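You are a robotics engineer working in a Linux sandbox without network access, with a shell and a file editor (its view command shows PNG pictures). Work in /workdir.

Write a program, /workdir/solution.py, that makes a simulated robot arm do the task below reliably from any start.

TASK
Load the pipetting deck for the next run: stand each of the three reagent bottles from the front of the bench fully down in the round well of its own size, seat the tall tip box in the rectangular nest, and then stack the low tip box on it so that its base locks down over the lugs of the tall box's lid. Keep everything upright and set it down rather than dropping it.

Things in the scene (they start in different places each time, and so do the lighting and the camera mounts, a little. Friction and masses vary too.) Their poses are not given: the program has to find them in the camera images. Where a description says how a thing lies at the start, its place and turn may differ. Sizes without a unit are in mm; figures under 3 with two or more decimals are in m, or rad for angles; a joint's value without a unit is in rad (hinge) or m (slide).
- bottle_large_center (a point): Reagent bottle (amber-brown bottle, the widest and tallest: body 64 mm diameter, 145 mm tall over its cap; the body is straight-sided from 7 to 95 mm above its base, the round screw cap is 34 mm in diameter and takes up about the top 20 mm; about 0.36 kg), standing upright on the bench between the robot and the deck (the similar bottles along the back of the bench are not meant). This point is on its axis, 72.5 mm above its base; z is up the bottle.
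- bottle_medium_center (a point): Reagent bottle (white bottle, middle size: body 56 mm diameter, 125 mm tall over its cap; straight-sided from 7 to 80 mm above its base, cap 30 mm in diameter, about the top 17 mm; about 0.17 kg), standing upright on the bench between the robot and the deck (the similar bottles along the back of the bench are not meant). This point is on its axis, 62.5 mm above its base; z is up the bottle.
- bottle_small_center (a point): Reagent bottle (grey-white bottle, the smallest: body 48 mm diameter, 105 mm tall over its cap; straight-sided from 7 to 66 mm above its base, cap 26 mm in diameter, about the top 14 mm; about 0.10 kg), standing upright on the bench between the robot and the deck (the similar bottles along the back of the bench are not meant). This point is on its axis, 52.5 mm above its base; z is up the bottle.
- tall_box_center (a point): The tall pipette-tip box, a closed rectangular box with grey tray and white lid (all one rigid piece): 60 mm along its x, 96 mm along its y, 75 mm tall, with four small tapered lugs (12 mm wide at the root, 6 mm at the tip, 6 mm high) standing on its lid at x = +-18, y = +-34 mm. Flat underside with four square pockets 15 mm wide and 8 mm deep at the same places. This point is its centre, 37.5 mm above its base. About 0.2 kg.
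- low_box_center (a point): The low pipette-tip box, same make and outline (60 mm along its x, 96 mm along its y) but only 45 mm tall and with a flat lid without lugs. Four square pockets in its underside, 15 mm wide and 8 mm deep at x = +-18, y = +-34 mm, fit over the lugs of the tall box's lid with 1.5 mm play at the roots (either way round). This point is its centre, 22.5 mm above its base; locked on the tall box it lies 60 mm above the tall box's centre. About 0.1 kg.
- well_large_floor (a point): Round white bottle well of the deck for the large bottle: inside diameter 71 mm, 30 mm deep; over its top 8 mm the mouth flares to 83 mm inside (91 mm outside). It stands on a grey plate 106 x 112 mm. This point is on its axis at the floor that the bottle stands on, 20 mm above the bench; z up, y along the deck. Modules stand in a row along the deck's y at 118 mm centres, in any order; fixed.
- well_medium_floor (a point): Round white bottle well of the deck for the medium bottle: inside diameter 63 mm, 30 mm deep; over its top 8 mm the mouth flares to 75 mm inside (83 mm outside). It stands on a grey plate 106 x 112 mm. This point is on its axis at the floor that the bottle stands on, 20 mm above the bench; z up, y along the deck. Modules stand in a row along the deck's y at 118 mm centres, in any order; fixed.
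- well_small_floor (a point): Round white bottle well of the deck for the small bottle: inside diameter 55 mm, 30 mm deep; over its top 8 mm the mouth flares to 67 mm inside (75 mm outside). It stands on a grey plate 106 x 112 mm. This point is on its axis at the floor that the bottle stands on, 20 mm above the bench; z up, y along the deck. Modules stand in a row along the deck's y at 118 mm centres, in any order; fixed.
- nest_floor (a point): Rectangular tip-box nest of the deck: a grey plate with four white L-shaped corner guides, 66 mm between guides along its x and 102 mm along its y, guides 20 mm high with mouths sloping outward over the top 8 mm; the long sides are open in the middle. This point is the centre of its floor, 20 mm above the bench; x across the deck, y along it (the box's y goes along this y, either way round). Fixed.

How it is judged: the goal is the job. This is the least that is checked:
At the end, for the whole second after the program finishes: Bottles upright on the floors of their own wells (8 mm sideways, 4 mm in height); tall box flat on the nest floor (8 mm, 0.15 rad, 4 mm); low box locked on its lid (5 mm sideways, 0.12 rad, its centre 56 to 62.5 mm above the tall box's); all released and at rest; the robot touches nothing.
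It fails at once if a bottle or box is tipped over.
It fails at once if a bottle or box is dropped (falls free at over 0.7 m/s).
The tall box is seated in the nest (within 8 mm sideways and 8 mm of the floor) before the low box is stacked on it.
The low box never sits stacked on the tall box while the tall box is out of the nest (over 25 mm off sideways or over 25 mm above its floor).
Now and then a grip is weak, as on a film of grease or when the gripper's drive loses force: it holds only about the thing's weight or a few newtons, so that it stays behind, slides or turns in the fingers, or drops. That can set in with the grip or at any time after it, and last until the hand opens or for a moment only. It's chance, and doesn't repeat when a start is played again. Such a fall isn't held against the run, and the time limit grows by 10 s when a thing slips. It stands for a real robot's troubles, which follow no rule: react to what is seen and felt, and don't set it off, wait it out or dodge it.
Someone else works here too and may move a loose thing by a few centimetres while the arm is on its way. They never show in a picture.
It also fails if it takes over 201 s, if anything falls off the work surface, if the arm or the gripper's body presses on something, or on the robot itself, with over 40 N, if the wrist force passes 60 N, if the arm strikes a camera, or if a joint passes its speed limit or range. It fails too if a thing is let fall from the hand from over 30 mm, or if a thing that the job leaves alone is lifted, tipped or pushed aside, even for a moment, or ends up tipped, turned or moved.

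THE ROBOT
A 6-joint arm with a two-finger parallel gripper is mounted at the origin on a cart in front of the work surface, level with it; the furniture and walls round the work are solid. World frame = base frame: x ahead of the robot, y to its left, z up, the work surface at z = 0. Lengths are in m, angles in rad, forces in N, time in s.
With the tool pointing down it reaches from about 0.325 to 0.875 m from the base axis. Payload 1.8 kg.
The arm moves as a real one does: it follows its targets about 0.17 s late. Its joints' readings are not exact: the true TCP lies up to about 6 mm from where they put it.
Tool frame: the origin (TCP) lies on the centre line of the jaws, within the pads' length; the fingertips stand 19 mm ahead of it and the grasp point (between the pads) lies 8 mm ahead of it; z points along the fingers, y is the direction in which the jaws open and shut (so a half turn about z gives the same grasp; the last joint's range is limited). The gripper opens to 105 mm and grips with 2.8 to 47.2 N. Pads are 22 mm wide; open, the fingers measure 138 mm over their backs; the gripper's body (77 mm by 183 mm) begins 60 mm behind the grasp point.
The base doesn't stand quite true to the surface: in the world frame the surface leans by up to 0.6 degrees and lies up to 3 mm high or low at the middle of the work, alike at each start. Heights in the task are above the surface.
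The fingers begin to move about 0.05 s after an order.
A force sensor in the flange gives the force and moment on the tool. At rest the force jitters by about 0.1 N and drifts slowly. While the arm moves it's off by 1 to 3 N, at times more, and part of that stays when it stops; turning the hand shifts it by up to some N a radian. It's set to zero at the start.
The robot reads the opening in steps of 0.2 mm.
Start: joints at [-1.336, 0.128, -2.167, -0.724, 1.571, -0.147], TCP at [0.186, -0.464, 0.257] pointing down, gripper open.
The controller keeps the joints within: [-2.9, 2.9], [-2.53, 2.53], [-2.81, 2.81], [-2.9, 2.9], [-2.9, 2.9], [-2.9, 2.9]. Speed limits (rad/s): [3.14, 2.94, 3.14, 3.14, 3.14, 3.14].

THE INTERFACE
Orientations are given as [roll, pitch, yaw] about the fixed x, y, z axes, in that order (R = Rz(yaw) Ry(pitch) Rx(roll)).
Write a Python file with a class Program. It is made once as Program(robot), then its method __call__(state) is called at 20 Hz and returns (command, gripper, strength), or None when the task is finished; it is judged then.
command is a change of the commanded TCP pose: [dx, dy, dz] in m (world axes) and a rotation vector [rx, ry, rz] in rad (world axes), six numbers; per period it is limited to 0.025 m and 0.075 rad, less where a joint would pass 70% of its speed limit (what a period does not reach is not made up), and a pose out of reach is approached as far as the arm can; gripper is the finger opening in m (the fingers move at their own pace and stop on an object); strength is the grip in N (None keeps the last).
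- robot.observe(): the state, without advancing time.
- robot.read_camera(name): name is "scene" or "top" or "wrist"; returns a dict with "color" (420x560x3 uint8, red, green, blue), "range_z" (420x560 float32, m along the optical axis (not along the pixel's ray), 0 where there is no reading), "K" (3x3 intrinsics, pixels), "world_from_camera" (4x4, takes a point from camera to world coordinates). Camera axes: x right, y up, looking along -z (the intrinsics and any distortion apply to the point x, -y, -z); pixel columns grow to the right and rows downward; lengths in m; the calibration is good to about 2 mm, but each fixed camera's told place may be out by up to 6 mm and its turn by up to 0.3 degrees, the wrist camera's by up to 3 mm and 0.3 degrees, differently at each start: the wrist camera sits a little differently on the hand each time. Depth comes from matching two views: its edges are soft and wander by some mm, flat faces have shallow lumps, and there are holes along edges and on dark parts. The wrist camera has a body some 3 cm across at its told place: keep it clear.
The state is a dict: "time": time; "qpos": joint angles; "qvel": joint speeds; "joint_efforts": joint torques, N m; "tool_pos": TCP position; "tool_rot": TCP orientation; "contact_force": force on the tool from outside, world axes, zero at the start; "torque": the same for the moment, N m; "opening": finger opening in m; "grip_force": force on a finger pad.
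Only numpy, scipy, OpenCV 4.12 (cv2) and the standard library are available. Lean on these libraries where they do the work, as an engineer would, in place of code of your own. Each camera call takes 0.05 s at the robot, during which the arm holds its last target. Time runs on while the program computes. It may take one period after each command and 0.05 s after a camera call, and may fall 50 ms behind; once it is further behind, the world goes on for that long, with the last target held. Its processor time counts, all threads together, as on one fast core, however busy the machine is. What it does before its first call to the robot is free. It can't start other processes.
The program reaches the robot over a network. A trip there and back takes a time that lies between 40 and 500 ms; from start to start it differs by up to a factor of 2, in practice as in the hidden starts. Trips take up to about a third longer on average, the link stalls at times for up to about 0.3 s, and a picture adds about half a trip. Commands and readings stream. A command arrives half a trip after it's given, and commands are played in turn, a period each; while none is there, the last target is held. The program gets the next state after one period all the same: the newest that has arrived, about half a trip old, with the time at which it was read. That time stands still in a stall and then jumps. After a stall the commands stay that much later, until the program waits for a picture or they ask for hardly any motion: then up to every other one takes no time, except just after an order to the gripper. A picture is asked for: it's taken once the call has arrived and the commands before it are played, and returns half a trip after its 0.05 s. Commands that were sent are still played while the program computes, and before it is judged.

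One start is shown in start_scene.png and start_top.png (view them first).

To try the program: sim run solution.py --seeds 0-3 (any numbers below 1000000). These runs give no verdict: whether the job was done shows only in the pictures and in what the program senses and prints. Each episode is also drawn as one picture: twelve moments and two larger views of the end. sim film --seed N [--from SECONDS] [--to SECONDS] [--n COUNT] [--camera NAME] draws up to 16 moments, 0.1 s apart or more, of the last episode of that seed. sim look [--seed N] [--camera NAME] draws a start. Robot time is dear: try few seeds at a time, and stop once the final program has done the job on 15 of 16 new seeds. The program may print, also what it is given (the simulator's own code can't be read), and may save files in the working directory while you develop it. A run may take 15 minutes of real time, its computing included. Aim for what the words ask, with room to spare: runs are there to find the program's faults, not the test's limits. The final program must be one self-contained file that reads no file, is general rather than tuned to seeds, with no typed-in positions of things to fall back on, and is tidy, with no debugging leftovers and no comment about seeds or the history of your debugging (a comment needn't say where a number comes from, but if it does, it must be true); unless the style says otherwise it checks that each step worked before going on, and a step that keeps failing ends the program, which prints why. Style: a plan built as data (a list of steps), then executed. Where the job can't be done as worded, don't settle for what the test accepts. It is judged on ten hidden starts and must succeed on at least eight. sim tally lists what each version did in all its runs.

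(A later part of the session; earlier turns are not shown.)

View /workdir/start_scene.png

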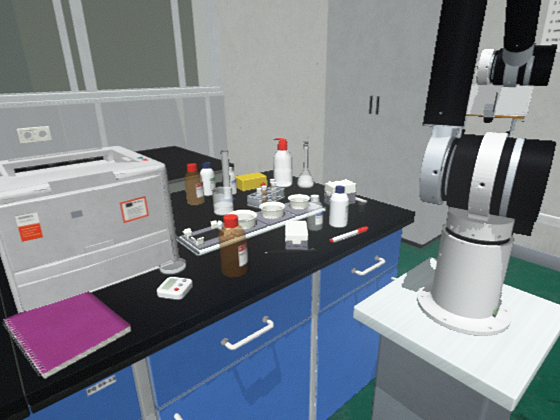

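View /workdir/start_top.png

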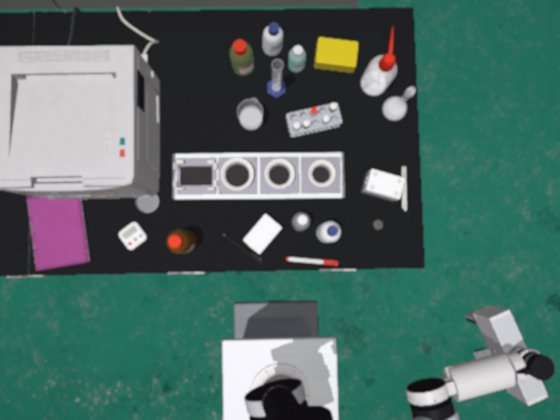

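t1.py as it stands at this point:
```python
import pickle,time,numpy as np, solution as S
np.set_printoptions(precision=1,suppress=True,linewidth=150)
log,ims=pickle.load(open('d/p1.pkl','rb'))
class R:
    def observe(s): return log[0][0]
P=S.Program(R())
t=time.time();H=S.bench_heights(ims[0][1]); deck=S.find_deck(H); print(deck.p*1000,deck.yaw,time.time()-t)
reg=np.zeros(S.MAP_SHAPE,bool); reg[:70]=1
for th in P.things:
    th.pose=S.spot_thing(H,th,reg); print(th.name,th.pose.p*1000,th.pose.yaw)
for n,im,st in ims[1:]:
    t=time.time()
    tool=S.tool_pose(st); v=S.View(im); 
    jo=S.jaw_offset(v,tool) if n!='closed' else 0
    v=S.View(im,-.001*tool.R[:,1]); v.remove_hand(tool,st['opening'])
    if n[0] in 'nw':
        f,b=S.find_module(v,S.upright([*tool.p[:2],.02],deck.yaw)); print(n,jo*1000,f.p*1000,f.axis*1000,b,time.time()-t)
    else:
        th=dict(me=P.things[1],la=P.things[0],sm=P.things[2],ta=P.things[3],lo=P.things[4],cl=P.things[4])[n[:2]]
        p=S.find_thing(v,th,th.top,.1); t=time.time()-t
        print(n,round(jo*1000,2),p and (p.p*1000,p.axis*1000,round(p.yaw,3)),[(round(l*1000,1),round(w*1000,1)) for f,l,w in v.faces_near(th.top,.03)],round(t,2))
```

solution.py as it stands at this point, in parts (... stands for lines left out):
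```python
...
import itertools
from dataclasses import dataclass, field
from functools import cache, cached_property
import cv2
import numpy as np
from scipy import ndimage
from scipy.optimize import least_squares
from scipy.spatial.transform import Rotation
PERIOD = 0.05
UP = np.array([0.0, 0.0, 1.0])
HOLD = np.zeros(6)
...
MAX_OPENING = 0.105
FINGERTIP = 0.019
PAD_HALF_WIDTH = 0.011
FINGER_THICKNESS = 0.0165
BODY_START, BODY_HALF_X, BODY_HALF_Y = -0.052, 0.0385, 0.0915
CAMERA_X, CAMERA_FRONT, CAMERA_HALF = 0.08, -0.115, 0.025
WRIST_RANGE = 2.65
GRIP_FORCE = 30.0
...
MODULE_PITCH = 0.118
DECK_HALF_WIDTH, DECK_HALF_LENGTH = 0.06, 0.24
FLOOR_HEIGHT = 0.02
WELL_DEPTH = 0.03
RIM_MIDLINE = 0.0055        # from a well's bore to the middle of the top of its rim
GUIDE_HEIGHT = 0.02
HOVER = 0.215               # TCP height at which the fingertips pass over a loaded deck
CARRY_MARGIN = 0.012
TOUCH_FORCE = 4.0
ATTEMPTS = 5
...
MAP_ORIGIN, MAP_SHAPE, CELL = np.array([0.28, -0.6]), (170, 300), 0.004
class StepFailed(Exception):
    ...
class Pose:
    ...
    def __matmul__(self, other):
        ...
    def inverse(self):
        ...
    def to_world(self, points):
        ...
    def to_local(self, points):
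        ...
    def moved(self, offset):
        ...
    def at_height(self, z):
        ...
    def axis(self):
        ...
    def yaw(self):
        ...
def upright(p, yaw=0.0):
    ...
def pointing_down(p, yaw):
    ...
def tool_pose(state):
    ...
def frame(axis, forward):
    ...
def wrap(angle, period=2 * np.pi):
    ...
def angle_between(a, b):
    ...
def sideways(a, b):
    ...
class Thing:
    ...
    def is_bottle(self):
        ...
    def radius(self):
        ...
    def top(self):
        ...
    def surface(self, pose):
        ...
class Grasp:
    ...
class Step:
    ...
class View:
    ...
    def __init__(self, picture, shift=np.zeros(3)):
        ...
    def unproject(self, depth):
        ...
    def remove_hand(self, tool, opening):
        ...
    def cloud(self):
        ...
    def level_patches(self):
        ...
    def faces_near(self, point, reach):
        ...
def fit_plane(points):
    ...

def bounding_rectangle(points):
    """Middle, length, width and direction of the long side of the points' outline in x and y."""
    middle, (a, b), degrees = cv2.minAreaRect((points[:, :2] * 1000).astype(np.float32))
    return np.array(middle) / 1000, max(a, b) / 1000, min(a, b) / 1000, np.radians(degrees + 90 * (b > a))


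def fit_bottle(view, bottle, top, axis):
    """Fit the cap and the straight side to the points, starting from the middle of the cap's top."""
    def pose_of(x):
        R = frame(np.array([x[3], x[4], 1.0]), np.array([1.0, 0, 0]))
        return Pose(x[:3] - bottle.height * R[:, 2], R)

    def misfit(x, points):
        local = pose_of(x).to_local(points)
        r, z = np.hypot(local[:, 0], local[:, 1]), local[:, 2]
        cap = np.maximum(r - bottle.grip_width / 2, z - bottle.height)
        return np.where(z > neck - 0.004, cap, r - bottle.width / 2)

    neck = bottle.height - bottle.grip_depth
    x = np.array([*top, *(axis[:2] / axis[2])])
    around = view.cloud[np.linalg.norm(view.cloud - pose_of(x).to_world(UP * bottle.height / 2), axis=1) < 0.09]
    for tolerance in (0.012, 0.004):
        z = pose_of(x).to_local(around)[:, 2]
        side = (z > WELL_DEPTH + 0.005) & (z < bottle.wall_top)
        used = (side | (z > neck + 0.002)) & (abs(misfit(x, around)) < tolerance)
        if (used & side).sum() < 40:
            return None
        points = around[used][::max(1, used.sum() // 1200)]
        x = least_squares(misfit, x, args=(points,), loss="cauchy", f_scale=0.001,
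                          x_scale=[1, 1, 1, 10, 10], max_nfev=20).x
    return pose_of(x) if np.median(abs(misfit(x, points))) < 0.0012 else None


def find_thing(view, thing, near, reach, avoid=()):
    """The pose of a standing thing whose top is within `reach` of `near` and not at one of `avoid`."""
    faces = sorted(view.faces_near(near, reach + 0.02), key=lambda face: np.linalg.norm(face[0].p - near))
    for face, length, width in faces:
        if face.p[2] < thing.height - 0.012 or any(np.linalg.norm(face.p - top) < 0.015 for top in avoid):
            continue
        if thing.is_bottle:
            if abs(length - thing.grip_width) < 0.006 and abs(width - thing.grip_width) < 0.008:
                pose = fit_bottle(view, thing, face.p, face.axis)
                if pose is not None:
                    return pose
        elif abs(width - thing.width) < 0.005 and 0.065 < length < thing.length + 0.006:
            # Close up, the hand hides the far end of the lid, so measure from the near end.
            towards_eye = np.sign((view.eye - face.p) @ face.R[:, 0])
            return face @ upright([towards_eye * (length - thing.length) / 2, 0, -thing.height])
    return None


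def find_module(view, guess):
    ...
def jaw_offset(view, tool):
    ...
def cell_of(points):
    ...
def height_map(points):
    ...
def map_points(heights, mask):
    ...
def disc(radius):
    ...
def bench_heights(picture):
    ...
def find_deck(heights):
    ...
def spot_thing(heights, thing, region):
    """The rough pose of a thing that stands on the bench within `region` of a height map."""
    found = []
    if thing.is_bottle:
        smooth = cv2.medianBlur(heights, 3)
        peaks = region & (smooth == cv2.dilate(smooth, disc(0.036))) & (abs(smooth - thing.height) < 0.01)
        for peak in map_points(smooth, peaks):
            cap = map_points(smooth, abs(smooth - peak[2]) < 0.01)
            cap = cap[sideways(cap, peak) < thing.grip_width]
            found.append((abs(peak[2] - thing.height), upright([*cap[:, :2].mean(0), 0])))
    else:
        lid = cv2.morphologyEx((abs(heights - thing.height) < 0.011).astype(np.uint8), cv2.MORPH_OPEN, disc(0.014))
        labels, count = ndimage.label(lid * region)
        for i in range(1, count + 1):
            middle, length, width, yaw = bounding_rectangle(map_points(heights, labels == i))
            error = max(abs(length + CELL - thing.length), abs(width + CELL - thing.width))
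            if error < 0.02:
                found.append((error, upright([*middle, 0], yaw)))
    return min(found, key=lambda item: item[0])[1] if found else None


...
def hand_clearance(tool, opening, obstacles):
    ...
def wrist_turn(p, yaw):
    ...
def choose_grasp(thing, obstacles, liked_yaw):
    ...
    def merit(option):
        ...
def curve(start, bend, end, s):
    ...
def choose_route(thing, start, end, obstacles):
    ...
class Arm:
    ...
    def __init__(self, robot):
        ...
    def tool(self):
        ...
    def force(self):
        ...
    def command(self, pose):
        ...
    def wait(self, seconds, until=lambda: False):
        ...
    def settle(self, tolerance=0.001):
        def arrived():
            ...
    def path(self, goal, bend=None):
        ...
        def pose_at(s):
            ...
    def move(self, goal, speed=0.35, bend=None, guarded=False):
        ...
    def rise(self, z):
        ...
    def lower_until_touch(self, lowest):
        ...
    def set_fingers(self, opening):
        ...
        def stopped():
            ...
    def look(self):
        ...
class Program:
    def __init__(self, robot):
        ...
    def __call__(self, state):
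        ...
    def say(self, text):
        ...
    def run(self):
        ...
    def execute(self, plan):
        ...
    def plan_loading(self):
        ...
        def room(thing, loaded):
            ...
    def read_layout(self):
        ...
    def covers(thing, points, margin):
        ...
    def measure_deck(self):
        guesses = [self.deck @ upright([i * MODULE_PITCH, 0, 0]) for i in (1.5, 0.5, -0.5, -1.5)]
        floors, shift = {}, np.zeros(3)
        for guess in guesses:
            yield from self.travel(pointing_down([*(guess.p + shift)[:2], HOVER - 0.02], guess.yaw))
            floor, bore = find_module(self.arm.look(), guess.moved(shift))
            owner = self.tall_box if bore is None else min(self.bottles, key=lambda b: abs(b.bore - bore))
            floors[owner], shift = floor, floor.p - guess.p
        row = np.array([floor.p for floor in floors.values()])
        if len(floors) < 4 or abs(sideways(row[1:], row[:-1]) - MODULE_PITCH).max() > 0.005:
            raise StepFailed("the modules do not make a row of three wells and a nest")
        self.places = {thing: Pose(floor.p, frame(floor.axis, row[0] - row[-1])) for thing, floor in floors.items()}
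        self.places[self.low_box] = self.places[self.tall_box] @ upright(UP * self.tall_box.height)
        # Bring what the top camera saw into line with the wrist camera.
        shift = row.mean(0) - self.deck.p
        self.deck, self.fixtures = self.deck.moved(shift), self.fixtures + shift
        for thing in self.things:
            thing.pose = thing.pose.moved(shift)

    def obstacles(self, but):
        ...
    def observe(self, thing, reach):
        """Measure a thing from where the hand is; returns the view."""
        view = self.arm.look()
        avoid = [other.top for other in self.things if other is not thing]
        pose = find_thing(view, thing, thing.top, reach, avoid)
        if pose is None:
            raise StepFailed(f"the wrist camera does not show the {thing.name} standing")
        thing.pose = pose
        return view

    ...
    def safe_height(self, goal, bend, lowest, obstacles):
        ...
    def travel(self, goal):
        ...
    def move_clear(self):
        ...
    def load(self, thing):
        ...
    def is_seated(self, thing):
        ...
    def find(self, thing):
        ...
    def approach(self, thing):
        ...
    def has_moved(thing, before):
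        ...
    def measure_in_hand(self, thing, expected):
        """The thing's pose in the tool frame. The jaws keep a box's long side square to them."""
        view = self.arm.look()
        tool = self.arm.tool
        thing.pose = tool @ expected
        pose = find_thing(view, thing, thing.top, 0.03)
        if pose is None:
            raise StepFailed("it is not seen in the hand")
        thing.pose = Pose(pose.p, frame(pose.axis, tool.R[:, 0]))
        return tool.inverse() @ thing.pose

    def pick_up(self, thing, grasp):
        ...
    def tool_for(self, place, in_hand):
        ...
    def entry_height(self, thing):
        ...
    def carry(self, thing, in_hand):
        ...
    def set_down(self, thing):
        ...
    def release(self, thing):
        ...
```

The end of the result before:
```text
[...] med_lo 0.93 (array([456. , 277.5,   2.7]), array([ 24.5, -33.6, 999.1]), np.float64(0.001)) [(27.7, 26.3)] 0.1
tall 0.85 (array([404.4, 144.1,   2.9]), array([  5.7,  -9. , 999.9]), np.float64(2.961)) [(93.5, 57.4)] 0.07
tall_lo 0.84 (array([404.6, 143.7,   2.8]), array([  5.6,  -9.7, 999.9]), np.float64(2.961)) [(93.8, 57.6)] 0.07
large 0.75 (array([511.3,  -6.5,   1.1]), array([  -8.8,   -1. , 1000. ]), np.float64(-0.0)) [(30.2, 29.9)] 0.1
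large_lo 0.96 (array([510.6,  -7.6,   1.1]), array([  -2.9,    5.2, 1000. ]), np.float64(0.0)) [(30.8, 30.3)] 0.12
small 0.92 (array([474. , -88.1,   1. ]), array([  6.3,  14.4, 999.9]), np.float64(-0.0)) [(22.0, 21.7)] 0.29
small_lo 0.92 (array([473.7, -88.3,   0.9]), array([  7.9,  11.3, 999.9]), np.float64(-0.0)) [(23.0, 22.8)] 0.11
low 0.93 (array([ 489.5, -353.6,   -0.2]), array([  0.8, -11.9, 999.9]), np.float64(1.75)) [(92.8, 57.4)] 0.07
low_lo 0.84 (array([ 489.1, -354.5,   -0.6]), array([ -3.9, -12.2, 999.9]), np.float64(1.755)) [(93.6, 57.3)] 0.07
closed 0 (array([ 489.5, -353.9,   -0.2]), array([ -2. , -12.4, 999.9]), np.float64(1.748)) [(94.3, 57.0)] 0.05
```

```bash
cd /workdir; cat > t2.py <<'E'
import pickle,time,numpy as np, solution as S, cv2
log,ims=pickle.load(open('d/p1.pkl','rb'))
H=S.bench_heights(ims[0][1]); t=time.process_time();deck=S.find_deck(H); print(time.process_time()-t)
img=np.zeros((1200,1800,3),np.uint8)
for j,(i,Hh,R,rc) in enumerate([(11,.125,.028,.015),(15,.145,.032,.017),(17,.105,.024,.013)]):
    n,im,st=ims[i]; v=S.View(im); tool=S.tool_pose(st); v.remove_hand(tool,.105)
    P=v.cloud; c,nn=S.fit_plane(P[abs(P[:,2])<.01])
    f=[f for f in v.faces_near(tool.p,.03)][0][0]
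    L=S.Pose(f.p,S.frame(nn,np.array([1.,0,0]))).to_local(P); L[:,2]+=Hh
    L=L[(np.hypot(L[:,0],L[:,1])<.04)&(L[:,2]>.005)]
    col=cv2.applyColorMap((L[:,2]/Hh*255).clip(0,255).astype(np.uint8)[:,None],cv2.COLORMAP_TURBO)[:,0]
    for row,m in enumerate([(L[:,2]<Hh*.62),(L[:,2]>Hh*.87)]):
        img[(300+600*row-L[m,0]*7000).astype(int),(300+600*j-L[m,1]*7000).astype(int)]=col[m] if row==0 else 255
        cv2.circle(img,(300+600*j,300+600*row),int([R,rc][row]*7000),(0,0,255))
cv2.imwrite('m.png',img)
E
python3 t2.py
```

View /workdir/m.png

```text
0.9552476680000002
```

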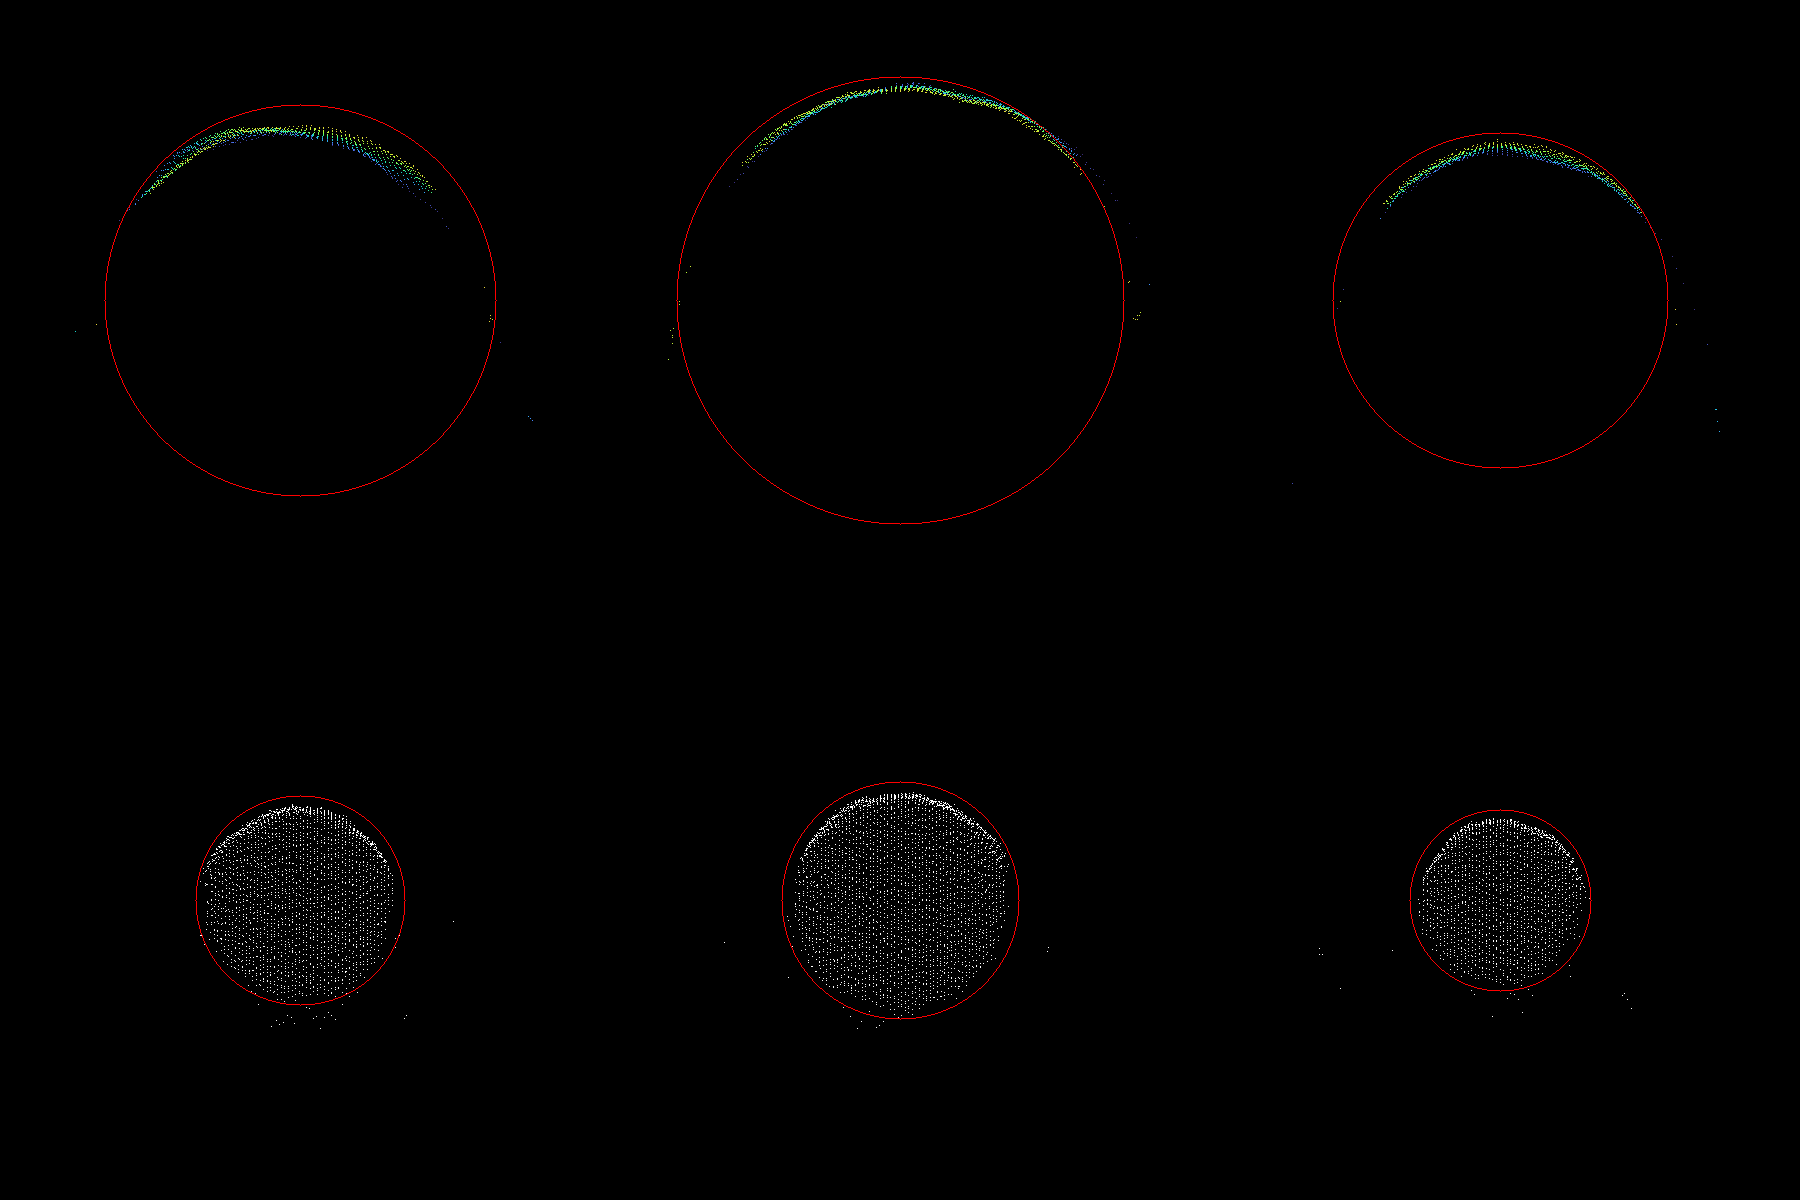

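```bash
cd /workdir; python3 - <<'E'
import re
s=open('solution.py').read()
a=s.index('def fit_bottle'); b=s.index('def find_thing')
s=s[:a]+s[b:]
s=s.replace('def find_thing(view, thing, near, reach, avoid=()):','def find_thing(view, thing, near, reach, up, avoid=()):')
s=s.replace('''            if abs(length - thing.grip_width) < 0.006 and abs(width - thing.grip_width) < 0.008:
                pose = fit_bottle(view, thing, face.p, face.axis)
                if pose is not None:
                    return pose
''','''            if thing.grip_width - 0.008 < width and length < thing.grip_width + 0.003:
                # A cap is too small to show a slight tilt.
                axis = up if angle_between(face.axis, up) < 0.07 else face.axis
                return Pose(face.p - thing.height * axis, frame(axis, face.R[:, 0]))
''')
s=s.replace("abs(width - thing.width) < 0.005 and","abs(width - thing.width) < 0.007 and")
s=s.replace("find_thing(view, thing, thing.top, reach, avoid)","find_thing(view, thing, thing.top, reach, self.places[thing].axis, avoid)")
s=s.replace("find_thing(view, thing, thing.top, 0.03)","find_thing(view, thing, thing.top, 0.03, self.places[thing].axis)")
s=s.replace('''        thing.pose = Pose(pose.p, frame(pose.axis, tool.R[:, 0]))
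''','''        jaws = tool.R[:, 1]
        axis = pose.axis - (pose.axis @ jaws) * jaws
        thing.pose = Pose(pose.p + thing.height * (pose.axis - axis), frame(axis, tool.R[:, 0]))
''')
s=s.replace("The jaws keep a box's long side square to them.","The pads hold it square to themselves.")
s=s.replace('''            middle, length, width, yaw = bounding_rectangle(map_points(heights, labels == i))
            error = max(abs(length + CELL - thing.length), abs(width + CELL - thing.width))
            if error < 0.02:
                found.append((error, upright([*middle, 0], yaw)))
''','''            points = map_points(heights, labels == i)[:, :2]
            if len(points) > 100:
                spread, directions = np.linalg.eigh(np.cov(points.T))
                error = abs(np.sqrt(12 * spread) - [thing.width, thing.length]).max()
                if error < 0.02:
                    found.append((error, upright([*points.mean(0), 0], np.arctan2(*directions[::-1, 1]))))
''')
s=s.replace('''        self.places = {thing: Pose(floor.p, frame(floor.axis, row[0] - row[-1])) for thing, floor in floors.items()}
''','''        turn = frame(np.mean([floor.axis for floor in floors.values()], axis=0), row[0] - row[-1])
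        self.places = {thing: Pose(floor.p, turn) for thing, floor in floors.items()}
''')
open('solution.py','w').write(s)
E
sed -i 's/th.top,.1)/th.top,.1,np.array([.005,-.01,1]))/; s/\[(round(l\*1000,1),round(w\*1000,1))/[(round(l*1000,1),round(w*1000,1),f.axis*1000)/' t1.py; python3 t1.py | grep -v '^[wn]'
cat > hook.py <<'E'

# ---- development logging
import pickle as _pk, time as _tm, traceback as _tb, os as _os
np.set_printoptions(precision=1,suppress=True,linewidth=170)
class _Robot:
    def __init__(s,r): s.r=r; s.ims=[]
    def observe(s): return s.r.observe()
    def read_camera(s,n):
        im=s.r.read_camera(n); s.ims.append((n,im,s.r.observe())); return im
_P=Program
class Program(_P):
    def __init__(s,r):
        s.rr=_Robot(r); super().__init__(s.rr); s.log=[]; s.msgs=[]
    def say(s,t): s.msgs.append((s.arm.state['time'],t)); super().say(t)
    def __call__(s,st):
        try: o=super().__call__(st)
        except Exception: print(_tb.format_exc()); o=None
        s.log.append((st,s.arm.target.p.copy(),s.arm.opening))
        if o is None:
            n='/workdir/d/r_%d_%d.pkl'%(round(s.deck.p[0]*1e4),round(s.deck.p[1]*1e4)); print(n)
            _pk.dump((s.log,s.rr.ims,s.msgs),open(n,'wb'))
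        return o
    def is_seated(s,t):
        r=super().is_seated(t); pl=s.places[t]; o=pl.to_local(t.pose.p)*1000
        if np.hypot(*o[:2])<40: print('      seat',t.name,o,'yaw %.3f tilt %.3f'%(0 if t.is_bottle else wrap(t.pose.yaw-pl.yaw,np.pi),angle_between(t.pose.axis,pl.axis)),r)
        return r
    def measure_in_hand(s,t,*a):
        r=super().measure_in_hand(t,*a); st=s.arm.state
        print('      %.1f hand top'%st['time'],r.to_world(UP*t.height)*1000,'pitch %.3f'%r.axis[0],'F',s.arm.force,'open %.1f grip %.1f'%(st['opening']*1000,st['grip_force']),'off',s.places[t].to_local(t.pose.p)*1000)
        return r
E
cat > dev.sh <<'E'
cat solution.py hook.py > dev.py; sim run dev.py --seeds $1
E
sh dev.sh 0-1
```

```text
[650. -38.  20.] -1.6707963267948962 2.1311795711517334
large bottle [521.3  -5.9   0. ] 0.0
medium bottle [470.6 276.5   0. ] 0.0
small bottle [487.3 -86.7   0. ] 0.0
tall box [420.6 143.1   0. ] 2.9139003422113534
low box [ 497.  -349.9    0. ] 1.772729051729734
med 0.95 (array([460.6, 274.9,   2.7]), array([  5. , -10. , 999.9]), np.float64(1.561)) [(26.2, 25.8, array([ 26.8, -33.5, 999.1]))] 0.07
med_lo 0.93 (array([460.7, 274.6,   2.6]), array([  5. , -10. , 999.9]), np.float64(3.126)) [(27.7, 26.3, array([ 27.3, -32.3, 999.1]))] 0.08
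tall 0.85 (array([404.4, 144.1,   2.9]), array([  5.7,  -9. , 999.9]), np.float64(2.961)) [(93.5, 57.4, array([  5.7,  -9. , 999.9]))] 0.14
tall_lo 0.84 (array([404.6, 143.7,   2.8]), array([  5.6,  -9.7, 999.9]), np.float64(2.961)) [(93.8, 57.6, array([  5.6,  -9.7, 999.9]))] 0.09
large 0.75 (array([512.1,  -5.4,   1.2]), array([  5. , -10. , 999.9]), np.float64(0.735)) [(30.2, 29.9, array([   1.1,    2.9, 1000. ]))] 0.09
large_lo 0.96 (array([511.9,  -5.3,   1.1]), array([  5. , -10. , 999.9]), np.float64(2.831)) [(30.8, 30.3, array([   4.8,   -2.5, 1000. ]))] 0.1
small 0.92 (array([476.6, -86. ,   1. ]), array([  5. , -10. , 999.9]), np.float64(1.581)) [(22.0, 21.7, array([ 15.1,  27.8, 999.5]))] 0.09
small_lo 0.92 (array([476. , -86.1,   0.9]), array([  5. , -10. , 999.9]), np.float64(0.006)) [(23.0, 22.8, array([ 16.9,  15. , 999.7]))] 0.09
low 0.93 (array([ 489.5, -353.6,   -0.2]), array([  0.8, -11.9, 999.9]), np.float64(1.75)) [(92.8, 57.4, array([  0.8, -11.9, 999.9]))] 0.08
low_lo 0.84 (array([ 489.1, -354.5,   -0.6]), array([ -3.9, -12.2, 999.9]), np.float64(1.755)) [(93.6, 57.3, array([ -3.9, -12.2, 999.9]))] 0.08
closed 0 (array([ 489.5, -353.9,   -0.2]), array([ -2. , -12.4, 999.9]), np.float64(1.748)) [(94.3, 57.0, array([ -2. , -12.4, 999.9]))] 0.06
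seed 0: stopped at 97.70 s: the program stopped with an error, or used up its computing time (97.7 s, 4.32 s of it while the program computed)
  peaks (forces smoothed over 0.04 s; joint_speed as a share of its limit): {'wrist_N': 18.98, 'joint_speed': 0.31}
  printed:
    Traceback (most recent call last):
      File "/workdir/dev.py", line 871, in __call__
        _pk.dump((s.log,s.rr.ims,s.msgs),open(n,'wb'))
        ~~~~~~~~^^^^^^^^^^^^^^^^^^^^^^^^^^^^^^^^^^^^^^
    OSError: [Errno 27] File too large
       0.0 s  read the layout: done
       9.4 s  measure the deck: done
          16.9 hand top [ 0.1 -0.  -0.3] pitch 0.013 F [ 3.3 -1.5 -3.5] open 32.2 grip 30.0 off [  39.9 -129.    -8.6]
          19.1 hand top [ 0.3 -0.  -0.6] pitch 0.013 F [ 3.6 -1.7 -3.5] open 32.2 grip 30.0 off [ 0.7 -1.9 38.4]
          23.3 hand top [-0.   0.1 -0.6] pitch 0.012 F [-0.5  0.3  9. ] open 32.2 grip 30.0 off [ 0.4  2.  -1.1]
          seat large bottle [-0.1  0.5 -1. ] yaw 0.000 tilt 0.000 True
      25.0 s  load the large bottle: done
          33.5 hand top [-0.  -0.   2.7] pitch 0.013 F [ 3.5 -1.2 -2.1] open 27.5 grip 29.9 off [-116.8 -206.3   -9.3]
          36.3 hand top [-0.  -0.   3.1] pitch 0.013 F [ 3.2 -1.4 -1.9] open 27.5 grip 29.9 off [ 0.7 -0.9 38.1]
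          40.4 hand top [-0.3 -0.   2.4] pitch 0.012 F [ 1.1 -1.9  7.1] open 27.5 grip 30.2 off [ 0.5  1.8 -0.8]
          seat medium bottle [ 0.3  1.4 -0.7] yaw 0.000 tilt 0.000 True
      42.1 s  load the medium bottle: done
          50.4 hand top [-0.8 -0.   5.9] pitch 0.012 F [ 3.4 -1.3 -0.6] open 23.7 grip 30.0 off [   4.3 -157.7   -8.6]
          52.9 hand top [-0.4 -0.   5.5] pitch 0.012 F [ 3.3 -0.9 -1. ] open 23.7 grip 30.0 off [-0.3 -1.2 38.7]
          57.1 hand top [-0.8 -0.2  5.4] pitch 0.014 F [-1.  -0.4 12.1] open 23.7 grip 30.0 off [ 1.1  2.1 -0.8]
          seat small bottle [ 1.3  0.4 -0.8] yaw 0.000 tilt 0.000 True
      58.6 s  load the small bottle: done
          67.9 hand top [  0.4   0.  -20.4] pitch 0.008 F [-7.2 -2.  -1.8] open 59.9 grip 30.0 off [-335.7 -247.7   -8.4]
          72.4 hand top [  0.6   0.1 -20.1] pitch 0.010 F [ 3.2 -1.5 -2. ] open 59.9 grip 30.0 off [-0.1 -1.  27.8]
          77.2 hand top [  0.7   0.  -20.3] pitch 0.014 F [-4.7  2.3 17.4] open 59.9 grip 29.9 off [ 1.   1.3 -0.3]
          seat tall box [ 0.5  2.  -0.4] yaw 0.003 tilt 0.002 True
      79.2 s  load the tall box: done
          88.6 hand top [ 0.9 -0.1 -8.7] pitch 0.014 F [ 1.3 -0.3 -0.8] open 59.9 grip 30.0 off [ 152.  -122.1  -81.2]
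          91.5 hand top [ 0.8  0.2 -8.2] pitch 0.015 F [ 3.4 -1.3 -0.2] open 59.9 grip 30.0 off [ 0.2 -1.  13.8]
          94.9 hand top [ 0.7 -0.1 -8.6] pitch 0.016 F [-2.1  1.6 14.5] open 59.9 grip 30.0 off [1.  1.8 0.2]
          seat low box [1.  1.9 0.2] yaw -0.005 tilt 0.003 True
      96.6 s  load the low box: done
      97.7 s  move clear: done
      97.7 s  the deck is loaded
    /workdir/d/r_6387_-378.pkl
seed 1: stopped at 109.05 s: the program stopped with an error, or used up its computing time (109.05 s, 3.4 s of it while the program computed)
  peaks (forces smoothed over 0.04 s; joint_speed as a share of its limit): {'wrist_N': 16.58, 'joint_speed': 0.27}
  printed:
    Traceback (most recent call last):
      File "/workdir/dev.py", line 871, in __call__
        _pk.dump((s.log,s.rr.ims,s.msgs),open(n,'wb'))
        ~~~~~~~~^^^^^^^^^^^^^^^^^^^^^^^^^^^^^^^^^^^^^^
    OSError: [Errno 27] File too large
       0.0 s  read the layout: done
       9.4 s  measure the deck: done
          17.8 hand top [ 0.7  0.1 -0.4] pitch 0.012 F [-1.4 -0.2 -3.7] open 32.2 grip 30.0 off [-469.7 -160.6  -10.6]
          22.6 hand top [ 0.4 -0.  -0.2] pitch 0.012 F [-1.2 -0.3 -3.1] open 32.2 grip 30.0 off [ 0.3  0.7 39.3]
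          27.7 hand top [ 0.7 -0.1 -0.7] pitch 0.015 F [-4.5  0.5  7.3] open 32.2 grip 30.0 off [ 1.8  2.  -0.6]
          seat large bottle [ 0.7  0.8 -0.6] yaw 0.000 tilt 0.000 True
      29.7 s  load the large bottle: done
          38.3 hand top [-0.5 -0.1  2.8] pitch 0.012 F [-1.2 -0.5 -1.8] open 27.3 grip 29.9 off [ 361.1 -208.8   -6.9]
          43.0 hand top [-0.1  0.   2.6] pitch 0.012 F [-1.8 -0.9 -1.9] open 27.3 grip 29.9 off [ 0.9  0.8 39.8]
          47.9 hand top [-0.3 -0.1  2.3] pitch 0.013 F [-5.3 -1.  11.9] open 27.3 grip 30.6 off [ 0.8  2.5 -0.3]
          seat medium bottle [ 0.6  1.6 -0.4] yaw 0.000 tilt 0.000 True
      49.9 s  load the medium bottle: done
          58.5 hand top [ 0.3 -0.1  5.7] pitch 0.012 F [-1.4 -0.8 -0.8] open 23.7 grip 30.0 off [-220.3 -166.    -9. ]
          62.0 hand top [ 0.  -0.2  5.8] pitch 0.012 F [-1.4 -1.  -0.5] open 23.7 grip 30.0 off [-0.  -0.6 38.5]
          66.1 hand top [-0.1 -0.1  5.4] pitch 0.014 F [-5.4 -0.3 12. ] open 23.7 grip 30.1 off [ 0.8  2.  -0.4]
          seat small bottle [ 0.2  0.6 -0.5] yaw 0.000 tilt 0.000 True
      67.9 s  load the small bottle: done
          77.6 hand top [  0.3   0.1 -20.5] pitch 0.013 F [-1.6 -0.8 -2.1] open 59.9 grip 30.0 off [ 343.1 -198.1   -4.8]
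          82.1 hand top [  0.2   0.2 -20.4] pitch 0.012 F [-1.5 -0.8 -2.1] open 59.9 grip 30.0 off [ 0.4 -0.1 28.6]
          86.2 hand top [ -0.    0.  -20.6] pitch 0.009 F [-6.8 -2.  16. ] open 59.9 grip 30.0 off [0.5 1.8 0. ]
          seat tall box [ 0.2  1.8 -0.2] yaw 0.002 tilt 0.003 True
      88.4 s  load the tall box: done
          98.0 hand top [ 0.2 -0.1 -8.6] pitch 0.014 F [ 0.3  0.1 -0.8] open 59.9 grip 30.0 off [ 192.4 -188.2  -80.9]
          102.0 hand top [-1.7  0.2 -8.3] pitch 0.015 F [-1.2 -0.5 -1.1] open 59.9 grip 30.0 off [-2.1 -0.6 14.7]
          105.8 hand top [-0.2  0.1 -8.5] pitch 0.012 F [-6.8 -1.5 15.6] open 59.9 grip 30.0 off [2.1 2.1 0.5]
          seat low box [1.8 2.  0.2] yaw -0.001 tilt 0.001 True
     107.8 s  load the low box: done
     109.0 s  move clear: done
     109.0 s  the deck is loaded
    /workdir/d/r_6339_97.pkl
seed 0 drawn, picture: /workdir/pics/film_4_0.png
seed 1 drawn, picture: /workdir/pics/film_4_1.png
2 run
```

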